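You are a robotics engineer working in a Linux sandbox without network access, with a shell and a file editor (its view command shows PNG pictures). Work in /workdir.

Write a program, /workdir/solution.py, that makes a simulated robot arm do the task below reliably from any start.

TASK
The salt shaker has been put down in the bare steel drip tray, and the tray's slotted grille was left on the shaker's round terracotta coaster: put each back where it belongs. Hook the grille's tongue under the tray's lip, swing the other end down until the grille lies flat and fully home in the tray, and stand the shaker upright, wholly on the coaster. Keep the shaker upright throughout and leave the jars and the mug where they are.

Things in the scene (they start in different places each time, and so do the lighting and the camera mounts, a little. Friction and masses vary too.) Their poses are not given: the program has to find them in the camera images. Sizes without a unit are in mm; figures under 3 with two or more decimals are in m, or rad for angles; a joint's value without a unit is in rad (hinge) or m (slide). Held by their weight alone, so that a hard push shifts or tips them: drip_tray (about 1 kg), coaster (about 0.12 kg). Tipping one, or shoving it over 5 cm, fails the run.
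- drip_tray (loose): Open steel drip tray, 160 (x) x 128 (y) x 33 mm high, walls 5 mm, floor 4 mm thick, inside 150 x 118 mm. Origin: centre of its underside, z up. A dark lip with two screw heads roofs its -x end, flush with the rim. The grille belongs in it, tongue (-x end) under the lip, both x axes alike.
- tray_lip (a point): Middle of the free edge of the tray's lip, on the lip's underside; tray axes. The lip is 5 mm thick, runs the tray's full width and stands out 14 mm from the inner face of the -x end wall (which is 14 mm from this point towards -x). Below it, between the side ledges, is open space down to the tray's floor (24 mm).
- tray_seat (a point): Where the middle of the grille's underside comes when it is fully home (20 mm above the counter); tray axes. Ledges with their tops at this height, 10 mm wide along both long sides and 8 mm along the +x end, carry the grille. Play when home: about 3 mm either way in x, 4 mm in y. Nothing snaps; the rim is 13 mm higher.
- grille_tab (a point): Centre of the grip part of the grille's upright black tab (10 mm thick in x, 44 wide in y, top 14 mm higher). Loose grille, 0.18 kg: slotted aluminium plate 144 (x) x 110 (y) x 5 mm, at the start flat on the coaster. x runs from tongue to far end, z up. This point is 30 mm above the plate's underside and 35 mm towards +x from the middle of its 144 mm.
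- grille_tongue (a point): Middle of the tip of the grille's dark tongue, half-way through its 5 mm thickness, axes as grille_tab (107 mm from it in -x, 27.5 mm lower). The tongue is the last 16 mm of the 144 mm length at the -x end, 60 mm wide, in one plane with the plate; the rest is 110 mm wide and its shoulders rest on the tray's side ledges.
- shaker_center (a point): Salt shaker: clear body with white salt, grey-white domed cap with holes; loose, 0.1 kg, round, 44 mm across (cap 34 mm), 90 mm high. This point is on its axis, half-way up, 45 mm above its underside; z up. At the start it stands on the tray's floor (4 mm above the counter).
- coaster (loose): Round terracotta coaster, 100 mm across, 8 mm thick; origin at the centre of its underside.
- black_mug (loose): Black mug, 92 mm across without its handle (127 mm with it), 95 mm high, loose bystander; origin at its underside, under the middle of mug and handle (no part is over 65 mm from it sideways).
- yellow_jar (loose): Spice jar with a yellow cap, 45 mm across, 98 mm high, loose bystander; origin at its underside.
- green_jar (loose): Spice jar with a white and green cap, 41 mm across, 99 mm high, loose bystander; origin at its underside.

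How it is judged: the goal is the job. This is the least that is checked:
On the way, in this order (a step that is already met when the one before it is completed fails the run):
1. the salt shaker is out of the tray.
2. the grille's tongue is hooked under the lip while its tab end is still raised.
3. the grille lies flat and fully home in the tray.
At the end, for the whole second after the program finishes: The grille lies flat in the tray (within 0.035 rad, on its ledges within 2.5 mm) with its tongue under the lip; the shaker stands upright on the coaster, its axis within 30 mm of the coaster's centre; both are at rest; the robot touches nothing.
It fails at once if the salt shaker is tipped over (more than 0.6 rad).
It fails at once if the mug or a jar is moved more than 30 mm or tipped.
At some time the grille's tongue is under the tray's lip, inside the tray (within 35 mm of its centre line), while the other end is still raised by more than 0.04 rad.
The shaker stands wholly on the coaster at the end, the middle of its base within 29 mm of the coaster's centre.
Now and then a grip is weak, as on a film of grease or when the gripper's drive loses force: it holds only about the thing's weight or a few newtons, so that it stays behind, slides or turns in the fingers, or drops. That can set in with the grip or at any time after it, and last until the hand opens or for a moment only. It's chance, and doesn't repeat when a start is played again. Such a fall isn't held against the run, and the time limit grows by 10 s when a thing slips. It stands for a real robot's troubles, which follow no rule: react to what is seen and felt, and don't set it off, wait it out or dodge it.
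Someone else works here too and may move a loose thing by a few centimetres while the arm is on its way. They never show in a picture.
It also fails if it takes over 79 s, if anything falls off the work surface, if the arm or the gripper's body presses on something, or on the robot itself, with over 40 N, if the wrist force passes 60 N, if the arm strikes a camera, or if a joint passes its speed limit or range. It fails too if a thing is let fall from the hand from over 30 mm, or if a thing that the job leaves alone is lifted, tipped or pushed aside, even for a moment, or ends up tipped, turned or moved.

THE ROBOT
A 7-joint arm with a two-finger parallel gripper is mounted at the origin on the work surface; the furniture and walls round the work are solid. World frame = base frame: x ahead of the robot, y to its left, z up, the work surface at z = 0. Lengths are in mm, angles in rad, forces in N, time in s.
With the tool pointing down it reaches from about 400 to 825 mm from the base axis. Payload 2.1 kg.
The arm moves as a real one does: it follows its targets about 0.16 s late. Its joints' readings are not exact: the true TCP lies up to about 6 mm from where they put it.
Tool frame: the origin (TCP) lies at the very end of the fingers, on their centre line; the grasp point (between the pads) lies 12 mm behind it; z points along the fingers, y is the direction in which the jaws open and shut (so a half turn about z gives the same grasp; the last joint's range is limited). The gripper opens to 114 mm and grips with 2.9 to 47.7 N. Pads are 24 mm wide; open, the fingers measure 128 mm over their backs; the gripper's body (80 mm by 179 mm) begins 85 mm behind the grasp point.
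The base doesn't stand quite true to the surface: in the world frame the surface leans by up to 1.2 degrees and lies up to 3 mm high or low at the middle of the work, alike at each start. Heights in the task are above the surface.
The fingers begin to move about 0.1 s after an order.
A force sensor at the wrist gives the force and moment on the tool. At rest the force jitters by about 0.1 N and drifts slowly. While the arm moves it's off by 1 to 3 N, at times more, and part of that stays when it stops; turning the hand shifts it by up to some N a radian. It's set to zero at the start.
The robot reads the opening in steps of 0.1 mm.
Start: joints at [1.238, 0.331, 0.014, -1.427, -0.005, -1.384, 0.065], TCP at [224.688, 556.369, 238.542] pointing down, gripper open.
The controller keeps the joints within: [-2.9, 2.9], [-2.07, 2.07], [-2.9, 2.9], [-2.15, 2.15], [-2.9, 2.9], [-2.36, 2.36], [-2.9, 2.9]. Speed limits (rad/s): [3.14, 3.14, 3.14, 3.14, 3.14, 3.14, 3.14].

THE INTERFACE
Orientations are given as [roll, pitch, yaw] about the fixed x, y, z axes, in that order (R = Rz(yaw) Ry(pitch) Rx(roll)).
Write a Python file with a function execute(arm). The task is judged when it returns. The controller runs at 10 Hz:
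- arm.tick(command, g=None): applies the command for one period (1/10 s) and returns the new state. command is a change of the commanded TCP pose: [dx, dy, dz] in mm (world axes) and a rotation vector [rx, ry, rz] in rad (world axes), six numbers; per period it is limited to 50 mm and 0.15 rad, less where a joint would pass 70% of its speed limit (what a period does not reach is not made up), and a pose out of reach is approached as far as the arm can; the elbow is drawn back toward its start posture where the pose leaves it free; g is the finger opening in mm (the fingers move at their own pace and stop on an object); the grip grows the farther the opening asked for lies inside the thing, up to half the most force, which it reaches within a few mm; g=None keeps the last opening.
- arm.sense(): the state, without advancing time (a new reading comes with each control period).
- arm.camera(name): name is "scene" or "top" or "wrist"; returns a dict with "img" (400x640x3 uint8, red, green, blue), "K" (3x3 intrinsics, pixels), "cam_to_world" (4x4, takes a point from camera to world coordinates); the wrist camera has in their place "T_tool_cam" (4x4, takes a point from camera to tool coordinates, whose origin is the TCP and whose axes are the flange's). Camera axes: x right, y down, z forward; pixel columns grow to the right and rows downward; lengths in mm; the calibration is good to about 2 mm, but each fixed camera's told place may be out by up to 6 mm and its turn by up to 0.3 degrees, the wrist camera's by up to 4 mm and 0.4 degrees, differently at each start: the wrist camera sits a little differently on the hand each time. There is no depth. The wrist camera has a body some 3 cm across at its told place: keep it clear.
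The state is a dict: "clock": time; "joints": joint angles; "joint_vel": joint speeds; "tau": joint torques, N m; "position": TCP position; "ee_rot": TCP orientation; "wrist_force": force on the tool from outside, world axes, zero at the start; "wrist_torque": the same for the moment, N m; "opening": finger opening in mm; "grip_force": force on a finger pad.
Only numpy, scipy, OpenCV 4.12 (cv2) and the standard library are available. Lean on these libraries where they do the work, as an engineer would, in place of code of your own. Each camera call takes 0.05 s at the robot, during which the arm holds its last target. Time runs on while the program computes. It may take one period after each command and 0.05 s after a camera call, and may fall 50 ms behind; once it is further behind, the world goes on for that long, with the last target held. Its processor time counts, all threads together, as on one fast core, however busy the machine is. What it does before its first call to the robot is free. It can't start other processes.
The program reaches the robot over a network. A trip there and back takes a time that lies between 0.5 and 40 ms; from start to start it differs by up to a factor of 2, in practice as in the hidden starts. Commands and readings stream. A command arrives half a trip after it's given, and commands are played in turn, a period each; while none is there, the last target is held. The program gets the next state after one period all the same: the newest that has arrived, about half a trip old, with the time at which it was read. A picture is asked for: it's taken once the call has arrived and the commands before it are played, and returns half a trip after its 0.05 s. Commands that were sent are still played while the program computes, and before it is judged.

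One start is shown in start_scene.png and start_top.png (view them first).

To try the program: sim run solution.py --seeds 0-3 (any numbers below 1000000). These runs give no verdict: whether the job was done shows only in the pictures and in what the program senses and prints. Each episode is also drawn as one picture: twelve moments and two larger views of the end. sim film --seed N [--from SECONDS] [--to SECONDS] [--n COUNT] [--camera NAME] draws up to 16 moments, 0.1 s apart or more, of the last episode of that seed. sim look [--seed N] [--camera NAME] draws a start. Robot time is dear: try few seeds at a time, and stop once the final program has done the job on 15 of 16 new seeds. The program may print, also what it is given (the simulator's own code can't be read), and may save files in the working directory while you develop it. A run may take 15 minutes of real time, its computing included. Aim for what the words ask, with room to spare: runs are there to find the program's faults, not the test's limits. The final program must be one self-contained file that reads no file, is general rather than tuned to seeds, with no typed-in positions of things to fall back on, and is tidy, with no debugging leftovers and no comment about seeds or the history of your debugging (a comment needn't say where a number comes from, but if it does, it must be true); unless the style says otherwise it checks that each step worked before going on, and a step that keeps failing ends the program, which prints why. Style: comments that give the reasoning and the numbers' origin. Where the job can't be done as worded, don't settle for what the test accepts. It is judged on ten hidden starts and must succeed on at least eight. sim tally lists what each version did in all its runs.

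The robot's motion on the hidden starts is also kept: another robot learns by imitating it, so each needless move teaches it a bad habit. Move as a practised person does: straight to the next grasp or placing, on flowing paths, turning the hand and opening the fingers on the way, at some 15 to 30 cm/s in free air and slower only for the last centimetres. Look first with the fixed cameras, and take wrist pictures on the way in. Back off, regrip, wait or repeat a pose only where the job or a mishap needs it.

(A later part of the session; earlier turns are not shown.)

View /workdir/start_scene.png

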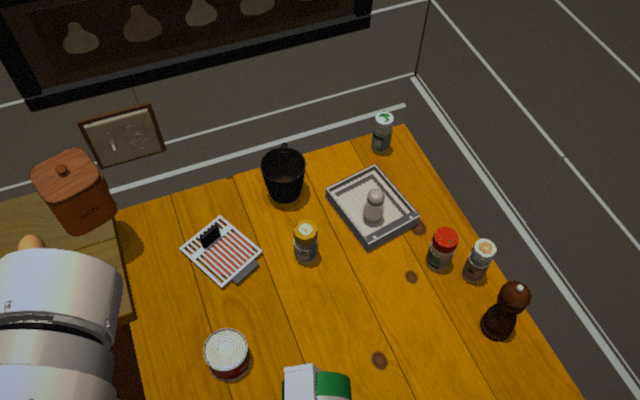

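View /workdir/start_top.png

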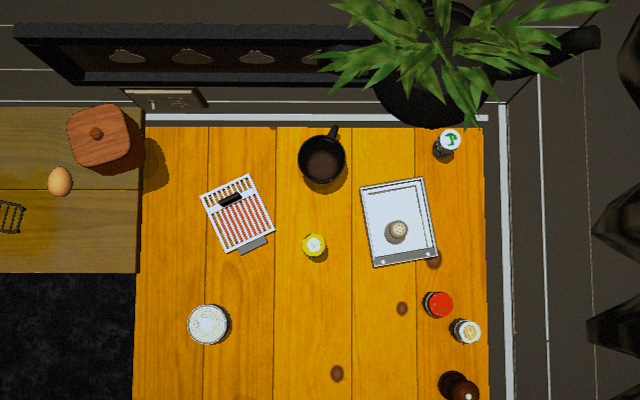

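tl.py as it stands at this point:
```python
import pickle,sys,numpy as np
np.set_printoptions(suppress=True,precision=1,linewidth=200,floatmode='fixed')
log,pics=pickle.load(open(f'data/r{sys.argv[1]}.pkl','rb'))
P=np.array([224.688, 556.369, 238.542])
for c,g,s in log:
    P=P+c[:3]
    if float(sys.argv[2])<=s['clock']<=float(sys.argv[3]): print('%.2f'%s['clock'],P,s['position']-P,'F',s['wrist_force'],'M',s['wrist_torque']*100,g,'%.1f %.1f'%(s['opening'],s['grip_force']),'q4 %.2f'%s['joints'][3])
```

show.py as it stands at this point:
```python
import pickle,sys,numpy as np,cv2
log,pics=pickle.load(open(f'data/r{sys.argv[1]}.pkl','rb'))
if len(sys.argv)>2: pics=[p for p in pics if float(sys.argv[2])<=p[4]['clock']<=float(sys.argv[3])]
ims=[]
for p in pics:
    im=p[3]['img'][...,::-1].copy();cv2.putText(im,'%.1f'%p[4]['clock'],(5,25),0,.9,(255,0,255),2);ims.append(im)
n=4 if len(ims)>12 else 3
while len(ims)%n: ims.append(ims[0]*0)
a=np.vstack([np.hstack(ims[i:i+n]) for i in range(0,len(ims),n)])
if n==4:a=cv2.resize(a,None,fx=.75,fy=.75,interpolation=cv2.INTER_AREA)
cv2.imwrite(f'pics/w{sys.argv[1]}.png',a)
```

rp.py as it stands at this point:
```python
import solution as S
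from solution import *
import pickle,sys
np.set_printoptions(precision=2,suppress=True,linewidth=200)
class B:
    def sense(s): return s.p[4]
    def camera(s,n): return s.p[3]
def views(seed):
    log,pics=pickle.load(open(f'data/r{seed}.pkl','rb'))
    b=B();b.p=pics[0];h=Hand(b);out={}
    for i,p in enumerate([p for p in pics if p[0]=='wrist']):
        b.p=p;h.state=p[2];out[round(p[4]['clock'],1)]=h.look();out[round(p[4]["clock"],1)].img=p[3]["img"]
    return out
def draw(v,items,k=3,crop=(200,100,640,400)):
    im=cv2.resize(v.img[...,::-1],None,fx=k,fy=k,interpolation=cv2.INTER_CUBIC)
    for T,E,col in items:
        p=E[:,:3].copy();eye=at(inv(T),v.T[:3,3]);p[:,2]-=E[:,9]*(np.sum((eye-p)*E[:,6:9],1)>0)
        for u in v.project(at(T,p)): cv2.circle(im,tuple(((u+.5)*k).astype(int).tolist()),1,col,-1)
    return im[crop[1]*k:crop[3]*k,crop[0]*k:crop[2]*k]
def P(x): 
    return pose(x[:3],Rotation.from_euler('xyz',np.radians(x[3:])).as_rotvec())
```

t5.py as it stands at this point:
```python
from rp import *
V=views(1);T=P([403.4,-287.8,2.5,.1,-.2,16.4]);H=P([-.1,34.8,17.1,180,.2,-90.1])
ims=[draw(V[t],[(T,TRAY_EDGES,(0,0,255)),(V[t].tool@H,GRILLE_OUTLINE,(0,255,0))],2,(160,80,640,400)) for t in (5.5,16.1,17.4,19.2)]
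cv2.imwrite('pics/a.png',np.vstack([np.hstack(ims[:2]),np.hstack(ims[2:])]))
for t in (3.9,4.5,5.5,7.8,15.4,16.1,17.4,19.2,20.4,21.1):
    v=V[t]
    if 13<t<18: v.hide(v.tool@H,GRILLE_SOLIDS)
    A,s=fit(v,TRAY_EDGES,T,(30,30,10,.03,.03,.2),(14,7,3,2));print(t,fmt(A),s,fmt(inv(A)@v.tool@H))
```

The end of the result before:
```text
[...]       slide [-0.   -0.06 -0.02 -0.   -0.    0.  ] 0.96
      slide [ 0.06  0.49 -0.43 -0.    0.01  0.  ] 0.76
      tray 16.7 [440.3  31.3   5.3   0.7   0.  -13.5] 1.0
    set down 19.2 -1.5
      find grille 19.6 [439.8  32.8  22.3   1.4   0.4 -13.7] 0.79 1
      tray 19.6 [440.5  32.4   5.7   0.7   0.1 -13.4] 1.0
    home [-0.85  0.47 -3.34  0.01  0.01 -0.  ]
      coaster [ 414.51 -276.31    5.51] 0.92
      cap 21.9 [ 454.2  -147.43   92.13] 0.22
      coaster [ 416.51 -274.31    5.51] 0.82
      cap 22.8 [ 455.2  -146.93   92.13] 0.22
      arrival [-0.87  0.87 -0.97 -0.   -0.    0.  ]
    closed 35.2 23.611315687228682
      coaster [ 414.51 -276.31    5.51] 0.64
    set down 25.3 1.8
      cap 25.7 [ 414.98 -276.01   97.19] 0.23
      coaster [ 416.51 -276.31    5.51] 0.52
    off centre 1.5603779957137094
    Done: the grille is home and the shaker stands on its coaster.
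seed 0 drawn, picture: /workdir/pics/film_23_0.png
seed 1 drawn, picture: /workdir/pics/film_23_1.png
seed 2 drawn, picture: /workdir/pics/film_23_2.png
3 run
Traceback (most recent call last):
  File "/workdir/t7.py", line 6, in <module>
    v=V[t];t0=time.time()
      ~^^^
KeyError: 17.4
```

```bash
cd /workdir; python3 tl.py 0 19.9 22; echo; python3 tl.py 2 10.8 13.0; echo; python3 tl.py 1 15.3 18.4;echo;  python3 tl.py 0 13.5 16.4; python3 show.py 1 17 19
```

View /workdir/pics/film_23_2.png

```text
19.93 [ 454.7 -118.6   49.7] [-0.1 -0.7  0.2] F [ 2.5 -3.3  0.1] M [-12.3  -9.0  -4.0] 25 58.5 0.0 q4 -1.99
20.02 [ 454.7 -118.6   49.7] [-0.0 -0.4  0.1] F [ 2.5 -3.1  0.1] M [-12.5  -9.7  -3.7] 25 46.1 0.0 q4 -1.99
20.12 [ 454.7 -118.6   49.7] [-0.1 -0.4  0.1] F [ 2.4 -3.3  0.6] M [ -7.7 -10.0  -2.9] 25 35.5 23.6 q4 -1.99
20.23 [ 454.7 -118.6   49.7] [-0.1 -0.3  0.1] F [ 2.3 -3.4  0.8] M [-18.0  -8.0  -3.6] None 35.5 23.6 q4 -1.99
20.32 [ 454.7 -118.6   52.8] [-0.1 -0.5 -2.7] F [ 2.3 -3.2  7.0] M [-12.8 -11.8  -3.8] None 35.4 24.1 q4 -1.99
20.43 [ 454.7 -118.6   61.8] [ -0.1  -0.5 -11.6] F [ 2.5 -3.8  3.6] M [-21.0  -7.4  -4.7] None 35.4 23.9 q4 -1.99
20.52 [ 454.3 -120.3   73.5] [ -1.3   2.1 -20.1] F [ 2.4 -3.6 -1.8] M [-10.9  -8.9  -4.5] None 34.9 23.5 q4 -1.99
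20.62 [ 454.5 -120.1   70.4] [-3.9  2.1 -8.4] F [ 2.3 -3.4 -1.7] M [-11.7  -5.3  -3.5] None 34.9 23.5 q4 -1.98
20.73 [ 454.8 -119.6   62.0] [-0.1 -0.0  5.5] F [ 2.4 -3.2 -0.9] M [-10.9  -8.8  -3.9] None 34.9 23.5 q4 -1.97
20.82 [ 455.1 -119.3   55.6] [-0.9 -0.2 11.6] F [ 1.6 -3.5  0.2] M [-13.1   0.0  -3.6] None 34.9 23.5 q4 -1.97
20.93 [ 455.2 -119.1   53.5] [ 2.8 -1.0  9.4] F [ 2.1 -3.4 -1.7] M [-12.8  -8.1  -3.6] None 34.9 23.5 q4 -1.98
21.02 [ 455.2 -119.1   52.9] [ 2.0 -0.7  5.1] F [ 2.3 -3.1 -1.3] M [-11.3  -8.2  -3.5] None 34.9 23.5 q4 -1.98
21.12 [ 455.2 -119.1   52.3] [-0.6  0.1  2.8] F [ 2.0 -2.9 -0.9] M [-10.1  -1.2  -3.0] None 34.9 23.5 q4 -1.98
21.23 [ 455.2 -119.1   51.2] [0.0 0.1 2.4] F [ 2.9 -3.3 -0.8] M [-11.0  -8.3  -3.6] None 34.9 23.5 q4 -1.98
21.32 [ 455.2 -119.1   50.1] [0.2 0.0 2.3] F [ 2.4 -3.1 -1.1] M [-10.4  -8.0  -4.3] None 34.9 23.5 q4 -1.99
21.43 [ 455.2 -119.1   49.0] [0.3 0.0 2.9] F [ 2.1 -2.3  5.4] M [ 2.1  3.6 -3.8] None 34.9 24.0 q4 -1.99
21.52 [ 455.4 -119.1   52.4] [ 0.4 -0.1 -0.5] F [ 1.3 -1.8  9.4] M [11.7 18.4 -3.7] None 34.9 24.3 q4 -1.99
21.62 [ 455.4 -119.1   52.4] [ 0.2 -0.1 -0.5] F [ 1.6 -2.1  8.5] M [ 9.0 12.1 -4.1] 64.0 34.9 24.2 q4 -1.99
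21.73 [ 455.4 -119.1   52.4] [ 0.1 -0.0 -0.9] F [ 2.5 -3.1  0.1] M [-11.8  -7.5  -3.0] 64.0 40.4 0.0 q4 -1.99
21.82 [ 455.4 -119.1   52.4] [-0.0 -0.1 -0.8] F [ 2.8 -3.1  0.6] M [-11.9  -9.9  -3.8] 64.0 52.8 0.0 q4 -1.99

10.84 [ 451.6 -276.4   19.3] [-0.3  0.1 -1.0] F [-1.5 -0.1 -0.0] M [-2.7  0.4  0.2] 0 32.6 0.0 q4 -1.82
10.94 [ 451.6 -276.4   19.3] [-0.6  0.3 -1.7] F [-1.4  0.1 -0.2] M [-2.6  0.8  0.5] 0 20.1 0.0 q4 -1.82
11.04 [ 451.6 -276.4   19.3] [ 0.1 -0.2 -1.2] F [-1.2  0.1  0.6] M [-5.6  9.0  0.2] 0 9.9 23.8 q4 -1.82
11.14 [ 451.6 -276.4   19.3] [ 0.0  0.0 -1.0] F [-1.3  0.4 -0.8] M [-3.7 -0.1  0.1] None 9.9 23.8 q4 -1.82
11.32 [ 451.6 -276.4   21.6] [-0.0 -0.0 -2.6] F [-1.4  0.1 -0.3] M [-4.0  3.7  0.6] None 10.0 3.7 q4 -1.83
11.43 [ 451.6 -276.4   20.4] [-0.0  0.0 -0.2] F [-1.4  0.4 -0.1] M [-3.7  2.8  0.6] None 10.0 3.6 q4 -1.83
11.53 [ 451.6 -276.4   18.4] [-0.0  0.0  2.2] F [-1.3  0.1 -0.3] M [-3.1  1.3  0.8] None 10.0 3.6 q4 -1.83
11.62 [ 451.6 -276.4   16.0] [ 0.1 -0.1  3.7] F [-1.0  0.5  0.2] M [-2.6  2.0 -0.0] None 10.1 3.6 q4 -1.83
11.72 [ 451.6 -276.4   13.6] [ 0.2 -0.1  4.7] F [-1.1  0.3  0.6] M [-3.6  3.0  0.4] None 10.1 3.6 q4 -1.83
11.82 [ 451.6 -276.4   11.6] [ 0.2 -0.1  5.2] F [-1.4  0.1  0.6] M [-2.8  7.4  0.8] None 10.1 3.6 q4 -1.83
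11.93 [ 451.6 -276.4   10.4] [ 0.2 -0.2  4.6] F [-1.6  0.2  0.7] M [-2.6  9.9  1.4] None 10.1 3.6 q4 -1.84
12.03 [ 451.6 -276.4   10.4] [ 0.2 -0.2  2.5] F [-1.3  0.2  0.2] M [-3.4  8.7  1.4] 38.0 10.1 3.6 q4 -1.84
12.12 [ 451.6 -276.4   10.4] [ 2.8 -0.5  2.2] F [0.5 1.9 7.7] M [ 37.4 -22.9  -0.2] 38.0 15.6 4.2 q4 -1.84
12.22 [ 451.6 -276.4   10.4] [ 7.6 -1.4  2.4] F [ 4.0  0.5 11.9] M [ 12.9 -85.2  -2.5] 38.0 27.9 5.9 q4 -1.84
12.41 [ 450.8 -276.8   13.1] [ 8.6 -1.9 -0.1] F [ 2.7  0.5 11.6] M [  6.8 -68.5  -3.4] 38.0 37.7 5.8 q4 -1.84
12.51 [ 449.3 -277.5   18.2] [ 8.2 -1.2 -5.3] F [ 1.2 -0.5  4.8] M [ -7.3 -36.8  -0.7] 38.0 38.0 2.4 q4 -1.84
12.61 [ 448.8 -277.7   20.1] [ 2.3  0.6 -6.7] F [-1.4 -0.3 -0.4] M [-4.0  0.5 -0.5] 38.0 38.0 0.0 q4 -1.84
12.71 [ 448.8 -277.7   20.1] [-0.8  0.8 -4.5] F [-1.4  0.1  0.4] M [-5.2 -0.2  0.5] None 38.0 0.0 q4 -1.84
12.88 [ 448.8 -277.7   20.1] [-1.3  0.4 -2.1] F [-1.5  0.5  0.0] M [-3.8 -0.1 -0.2] None 38.0 0.0 q4 -1.84
12.98 [ 446.5 -277.6   20.2] [ 0.9  0.4 -1.5] F [-1.4  0.1 -0.2] M [-4.1  0.1  0.1] 38.0 38.0 0.0 q4 -1.84

15.33 [ 446.0 -275.9   95.4] [-1.8 -1.1 28.1] F [-3.7  1.7 -2.7] M [-7.0 22.6 -6.3] None 9.9 23.8 q4 -1.85
15.43 [ 446.0 -275.9   89.0] [-1.0 -1.7 20.8] F [-3.8  1.7 -2.3] M [-8.2 20.5 -5.4] None 9.9 23.8 q4 -1.86
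15.63 [ 446.3 -275.7   83.7] [1.0 2.0 8.9] F [-3.6  2.5 -3.1] M [-0.6 18.8 -5.2] None 9.9 23.8 q4 -1.88
15.73 [ 447.0 -275.2   77.9] [ 0.2  0.3 10.7] F [-3.6  2.6 -2.8] M [-5.4 19.7 -5.6] None 9.9 23.8 q4 -1.89
15.83 [ 447.5 -274.8   72.1] [-0.3 -0.2 11.4] F [-3.6  2.1 -2.7] M [-5.4 19.9 -5.9] None 9.9 23.8 q4 -1.89
15.93 [ 447.7 -274.6   66.2] [-0.2 -0.1 11.5] F [-3.5  2.3 -2.2] M [-5.9 20.2 -5.7] None 9.9 23.8 q4 -1.90
16.03 [ 447.8 -274.5   61.1] [-0.1 -0.1 10.6] F [-4.0  2.0 -2.6] M [-5.5 19.7 -4.5] None 9.9 23.8 q4 -1.90
16.13 [ 447.8 -274.4   56.6] [-0.1 -0.1  9.5] F [-4.0  2.1 -3.1] M [-5.5 18.2 -5.1] None 9.9 23.8 q4 -1.91
16.23 [ 445.8 -274.9   53.2] [1.9 0.4 7.9] F [-3.6  2.6 -2.7] M [-6.4 18.7 -5.7] None 9.9 23.8 q4 -1.91
16.33 [ 441.6 -276.2   52.6] [5.5 1.6 4.2] F [-3.2  2.2 -2.6] M [-4.5 17.0 -5.8] None 9.9 23.8 q4 -1.92
16.43 [ 437.3 -277.4   52.4] [7.4 2.3 1.6] F [-3.4  2.5 -2.4] M [-4.3 17.4 -5.0] None 9.9 23.8 q4 -1.92
16.53 [ 433.0 -278.7   52.1] [ 7.6  2.5 -0.6] F [-3.7  2.5 -3.0] M [-5.4 17.4 -5.6] None 9.9 23.8 q4 -1.93
16.63 [ 430.7 -279.3   50.7] [ 5.5  2.0 -0.1] F [-3.6  2.5 -2.7] M [-4.3 20.9 -5.0] None 9.9 23.8 q4 -1.94
16.73 [ 431.2 -279.2   48.8] [2.0 0.3 1.6] F [-3.7  2.4 -2.6] M [-6.0 22.1 -5.0] None 9.9 23.8 q4 -1.94
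16.83 [ 431.7 -279.0   47.0] [-1.1 -0.1  3.0] F [-3.5  2.5 -2.6] M [-6.3 18.4 -5.3] None 9.9 23.8 q4 -1.94
16.93 [ 432.2 -278.8   45.1] [-2.5  0.7  3.2] F [-3.6  2.3 -2.4] M [-4.2 18.0 -5.2] None 9.9 23.8 q4 -1.94
17.03 [ 432.7 -278.6   43.2] [-1.4  0.9  3.6] F [-3.1  2.3 -2.3] M [-2.8 12.5 -5.0] None 9.9 23.8 q4 -1.93
17.13 [ 433.2 -278.5   41.3] [-1.1  0.5  3.7] F [-3.7  2.7 -2.3] M [-2.9 10.8 -5.7] None 9.9 23.8 q4 -1.92
17.23 [ 433.7 -278.3   39.4] [-0.9  0.3  3.7] F [-3.3  2.3 -2.6] M [-1.9  8.3 -6.2] None 9.9 23.8 q4 -1.91
17.33 [ 434.2 -278.1   37.5] [-0.8  0.1  3.6] F [-3.5  2.1 -3.0] M [-1.9  6.0 -5.0] None 9.9 23.8 q4 -1.90
17.43 [ 434.7 -277.9   35.7] [-0.8  0.0  3.6] F [-3.5  2.3 -2.4] M [-1.4  4.3 -5.7] None 9.9 23.8 q4 -1.89
17.53 [ 435.0 -277.8   34.3] [-0.9 -0.3  3.0] F [-3.1  2.6 -2.4] M [-1.4  1.5 -5.5] None 9.9 23.8 q4 -1.88
17.63 [ 435.0 -277.8   33.1] [-0.8 -0.7  2.6] F [-3.5  2.3 -2.4] M [-0.8 -0.1 -5.4] None 9.9 23.8 q4 -1.87
17.73 [ 435.0 -277.8   31.9] [-0.5 -0.8  2.5] F [-3.0  2.7 -2.3] M [ 0.7 -2.0 -5.1] None 9.9 23.8 q4 -1.87
17.83 [ 435.0 -277.8   30.7] [-0.2 -0.2  2.7] F [-3.3  2.6 -0.4] M [ 1.2 15.5 -2.9] None 9.9 23.8 q4 -1.87
17.93 [ 434.8 -278.0   33.9] [ 0.2  0.2 -1.1] F [-3.8  2.4  1.2] M [ 5.1 42.0 -1.5] None 9.9 23.9 q4 -1.87
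18.03 [ 434.8 -278.0   33.9] [ 0.4  0.1 -1.3] F [-3.9  2.5  1.7] M [11.7 48.1 -3.6] 38.0 9.9 23.9 q4 -1.87
18.13 [ 434.8 -278.0   33.9] [ 1.7 -0.5 -1.5] F [-3.1  2.3  0.1] M [-2.4  2.5 -5.6] 38.0 13.6 0.0 q4 -1.87
18.23 [ 434.8 -278.0   33.9] [ 2.2 -0.8 -1.0] F [-3.2  2.0  0.2] M [-3.0  2.3 -5.7] 38.0 25.6 0.0 q4 -1.87

13.51 [497.4  18.8  93.9] [ 0.8 -1.6 20.6] F [-1.2 -5.7 -2.2] M [-17.2  20.3  -8.7] None 9.9 23.8 q4 -2.02
13.68 [497.8  18.5  88.5] [ 0.1  0.2 10.4] F [-0.9 -6.1 -2.0] M [-18.5  20.0  -8.5] None 9.9 23.8 q4 -2.04
13.78 [498.7  17.6  82.7] [-0.4  0.9 11.0] F [-1.0 -6.0 -1.5] M [-16.2  17.2  -9.2] None 9.9 23.8 q4 -2.04
13.88 [499.3  17.1  76.9] [-0.7  0.8 11.0] F [-1.3 -6.2 -2.0] M [-17.0  17.8  -7.5] None 9.9 23.8 q4 -2.05
13.98 [499.3  17.0  70.9] [-0.3  0.3 10.8] F [-1.1 -6.1 -1.2] M [-18.1  17.3  -9.3] None 9.9 23.8 q4 -2.05
14.08 [499.3  17.1  65.8] [-0.1 -0.0  9.9] F [-1.0 -6.0 -1.4] M [-17.6  17.0  -9.3] None 9.9 23.8 q4 -2.06
14.18 [499.3  17.2  61.3] [-0.0 -0.1  8.7] F [-1.0 -6.2 -1.7] M [-18.9  16.9  -9.9] None 9.9 23.8 q4 -2.06
14.28 [497.2  17.8  57.9] [ 2.0 -0.6  7.1] F [-0.7 -6.3 -2.0] M [-18.4  16.1  -9.8] None 9.9 23.8 q4 -2.07
14.38 [493.0  19.0  57.4] [ 5.3 -1.5  3.4] F [-0.6 -6.7 -2.0] M [-19.6  15.3  -8.4] None 9.9 23.8 q4 -2.07
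14.48 [488.6  20.2  57.3] [ 6.7 -2.0  0.8] F [-0.6 -6.2 -1.7] M [-19.0  13.2  -9.8] None 9.9 23.8 q4 -2.08
14.58 [484.3  21.4  57.2] [ 6.6 -2.1 -1.2] F [-0.7 -6.1 -2.6] M [-18.0  18.9  -9.3] None 9.9 23.8 q4 -2.09
14.68 [482.0  22.1  55.9] [ 5.0 -1.5  0.1] F [-1.3 -5.9 -2.1] M [-15.7  21.0  -9.0] None 9.9 23.8 q4 -2.10
14.78 [482.4  22.0  54.0] [ 2.0 -0.5  1.9] F [-0.4 -6.0 -1.4] M [-17.7  11.0  -7.5] None 9.9 23.8 q4 -2.10
14.88 [482.9  21.9  52.1] [-2.5  0.1  2.3] F [-1.4 -6.3 -2.5] M [-15.8  21.3  -8.1] None 9.9 23.8 q4 -2.09
14.98 [483.3  21.8  50.2] [-2.1 -0.5  3.2] F [-1.2 -6.1 -2.8] M [-19.8   8.8  -8.2] None 9.9 23.8 q4 -2.08
15.08 [483.8  21.7  48.3] [-1.7 -0.3  3.4] F [-1.2 -5.9 -2.7] M [-20.8   8.1  -7.4] None 9.9 23.8 q4 -2.06
15.18 [484.2  21.6  46.4] [-1.2 -0.1  3.4] F [-0.9 -5.9 -2.6] M [-20.7   4.9  -7.7] None 9.9 23.8 q4 -2.05
15.28 [484.6  21.5  44.5] [-0.9 -0.0  3.4] F [-0.8 -6.1 -2.8] M [-21.5   3.4  -7.3] None 9.9 23.8 q4 -2.03
15.38 [485.1  21.4  42.6] [-0.8  0.0  3.3] F [-1.2 -6.6 -2.8] M [-23.2   2.1  -8.2] None 9.9 23.8 q4 -2.01
15.48 [485.5  21.3  40.7] [-0.8  0.0  3.3] F [-1.4 -6.1 -2.6] M [-22.6  -1.6  -7.2] None 9.9 23.8 q4 -1.99
15.58 [485.8  21.2  39.3] [-0.5  0.0  2.7] F [-0.9 -6.5 -3.1] M [-24.4  -4.6  -6.3] None 9.9 23.8 q4 -1.98
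15.68 [485.8  21.2  38.1] [ 1.3 -0.1  2.4] F [-0.5 -6.1 -2.3] M [-24.3   1.0  -5.8] None 9.9 23.8 q4 -1.96
15.78 [485.8  21.2  36.9] [ 1.9 -0.1  2.3] F [-0.7 -5.9 -2.3] M [-24.1  -0.5  -5.8] None 9.9 23.8 q4 -1.96
15.88 [485.8  21.2  35.7] [ 1.2 -0.0  2.3] F [-0.9 -6.0 -2.1] M [-25.7   0.6  -6.0] None 9.9 23.8 q4 -1.96
15.98 [485.8  21.2  34.7] [0.8 0.0 2.2] F [-0.9 -5.8 -2.1] M [-23.9  -1.1  -5.2] None 9.9 23.8 q4 -1.96
16.08 [485.8  21.2  34.1] [ 0.8 -0.0  2.5] F [-1.4 -6.6  3.1] M [-9.7 -2.0 -3.0] None 9.9 23.8 q4 -1.95
16.18 [486.6  21.2  37.1] [-0.0 -0.1 -0.7] F [-1.5 -7.0  5.0] M [-7.3 -1.2 -2.1] None 9.9 23.8 q4 -1.95
16.28 [486.6  21.2  37.1] [-0.0 -0.0 -0.6] F [-1.6 -6.7  2.8] M [-15.3  -1.8  -3.7] 38.0 9.9 23.9 q4 -1.95
16.38 [486.6  21.2  37.1] [-0.1  0.4 -0.7] F [-1.2 -6.0  0.1] M [-21.7   4.9  -5.3] 38.0 15.4 0.0 q4 -1.95
```

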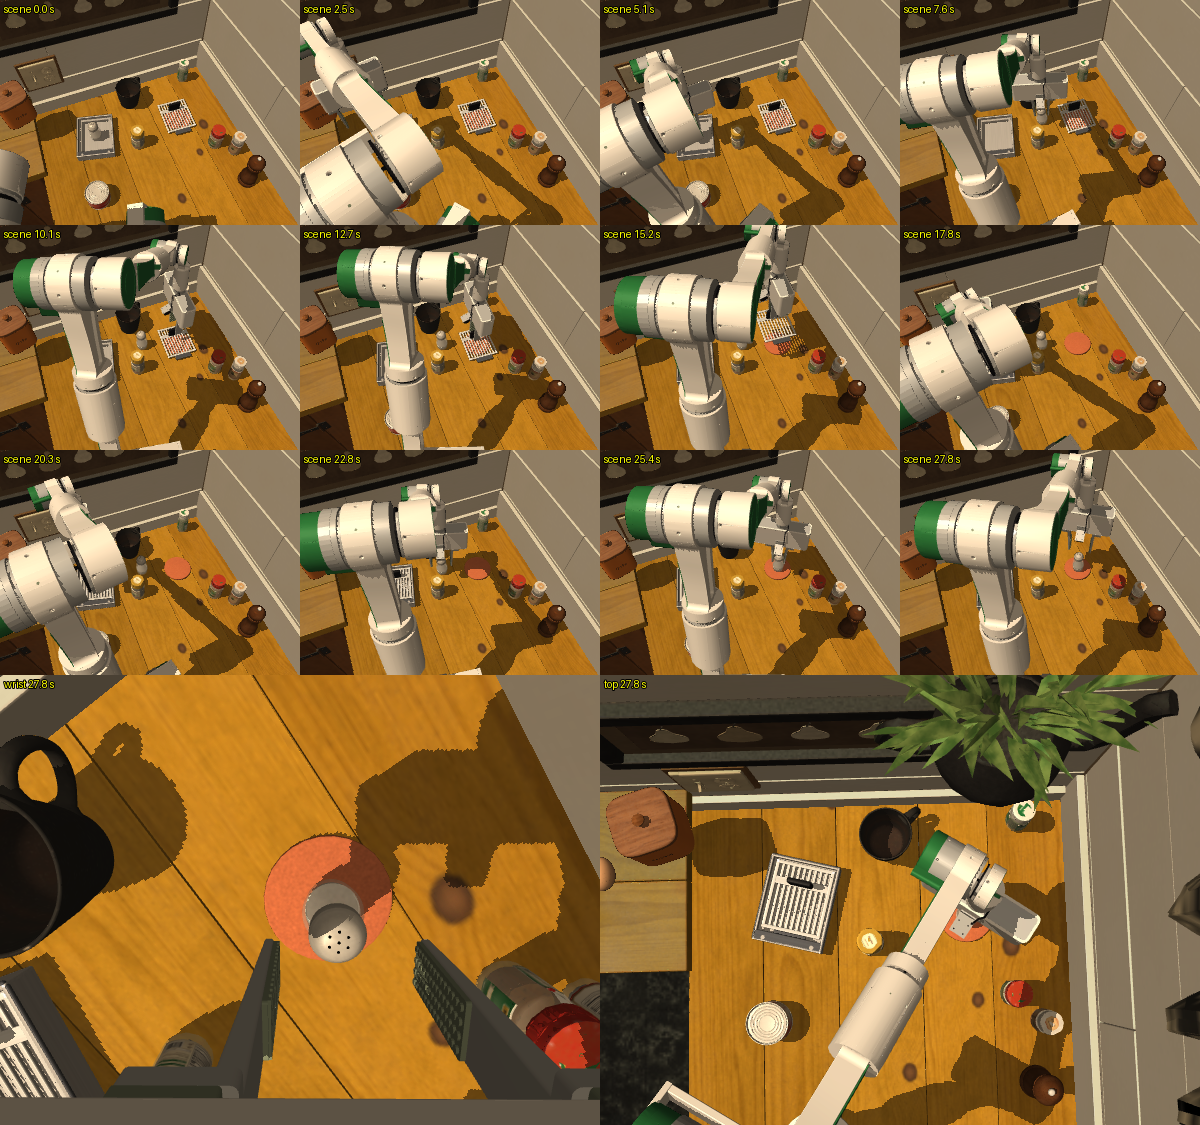

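```bash
cd /workdir; cat > t8.py <<'E'
from rp import *
S.dbg=lambda *a:None
import matplotlib; matplotlib.use('Agg'); import matplotlib.pyplot as plt
fig,ax=plt.subplots(3,1,figsize=(14,13))
for seed,T in ((0,P([451,32,5,1.1,-.3,-15.9])),(1,P([401.5,-287.5,-1.2,1.1,-.3,16.3])),(2,P([440.4,32,5.5,1.1,-.3,-13.5]))):
    for t,v in views(seed).items():
        if t>8: continue
        A,s=fit(v,TRAY_EDGES,T,(30,30,.01,1e-5,1e-5,.2),(8,4,3,2))
        if s<.5: continue
        p,n,off,found,seen=measure_edges(v,TRAY_EDGES,A,3,'colour')
        eye=at(inv(A),v.T[:3,3]);out=TRAY_EDGES[:,6:9]
        ang=np.degrees(np.arctan2(np.sum((eye-p)*out,1),(eye-p)[:,2]))
        sc=np.sum((v.project(at(A,p+out))-v.project(at(A,p)))*n,1)
        B_,s2=fit(v,TRAY_EDGES,T,(30,30,10,.1,.1,.2),(8,4,3,2))
        print(seed,t,fmt(A),round(s,2),fmt(B_),round(s2,2),[(round(ang[k].mean()),round(np.median((off/sc)[k]),2)) for o in ((0,-1,0),(0,1,0),(-1,0,0),(1,0,0)) for k in [found&(out@o>.5)] if k.sum()>3])
        ax[seed].plot(ang[found],(off/sc)[found],'.')
plt.savefig('pics/a.png')
E
python3 t8.py 2>&1 | sed 's/np.float64//g' || true
```

```text
Traceback (most recent call last):
  File "/workdir/t8.py", line 3, in <module>
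    import matplotlib; matplotlib.use('Agg'); import matplotlib.pyplot as plt
    ^^^^^^^^^^^^^^^^^
ModuleNotFoundError: No module named 'matplotlib'
```

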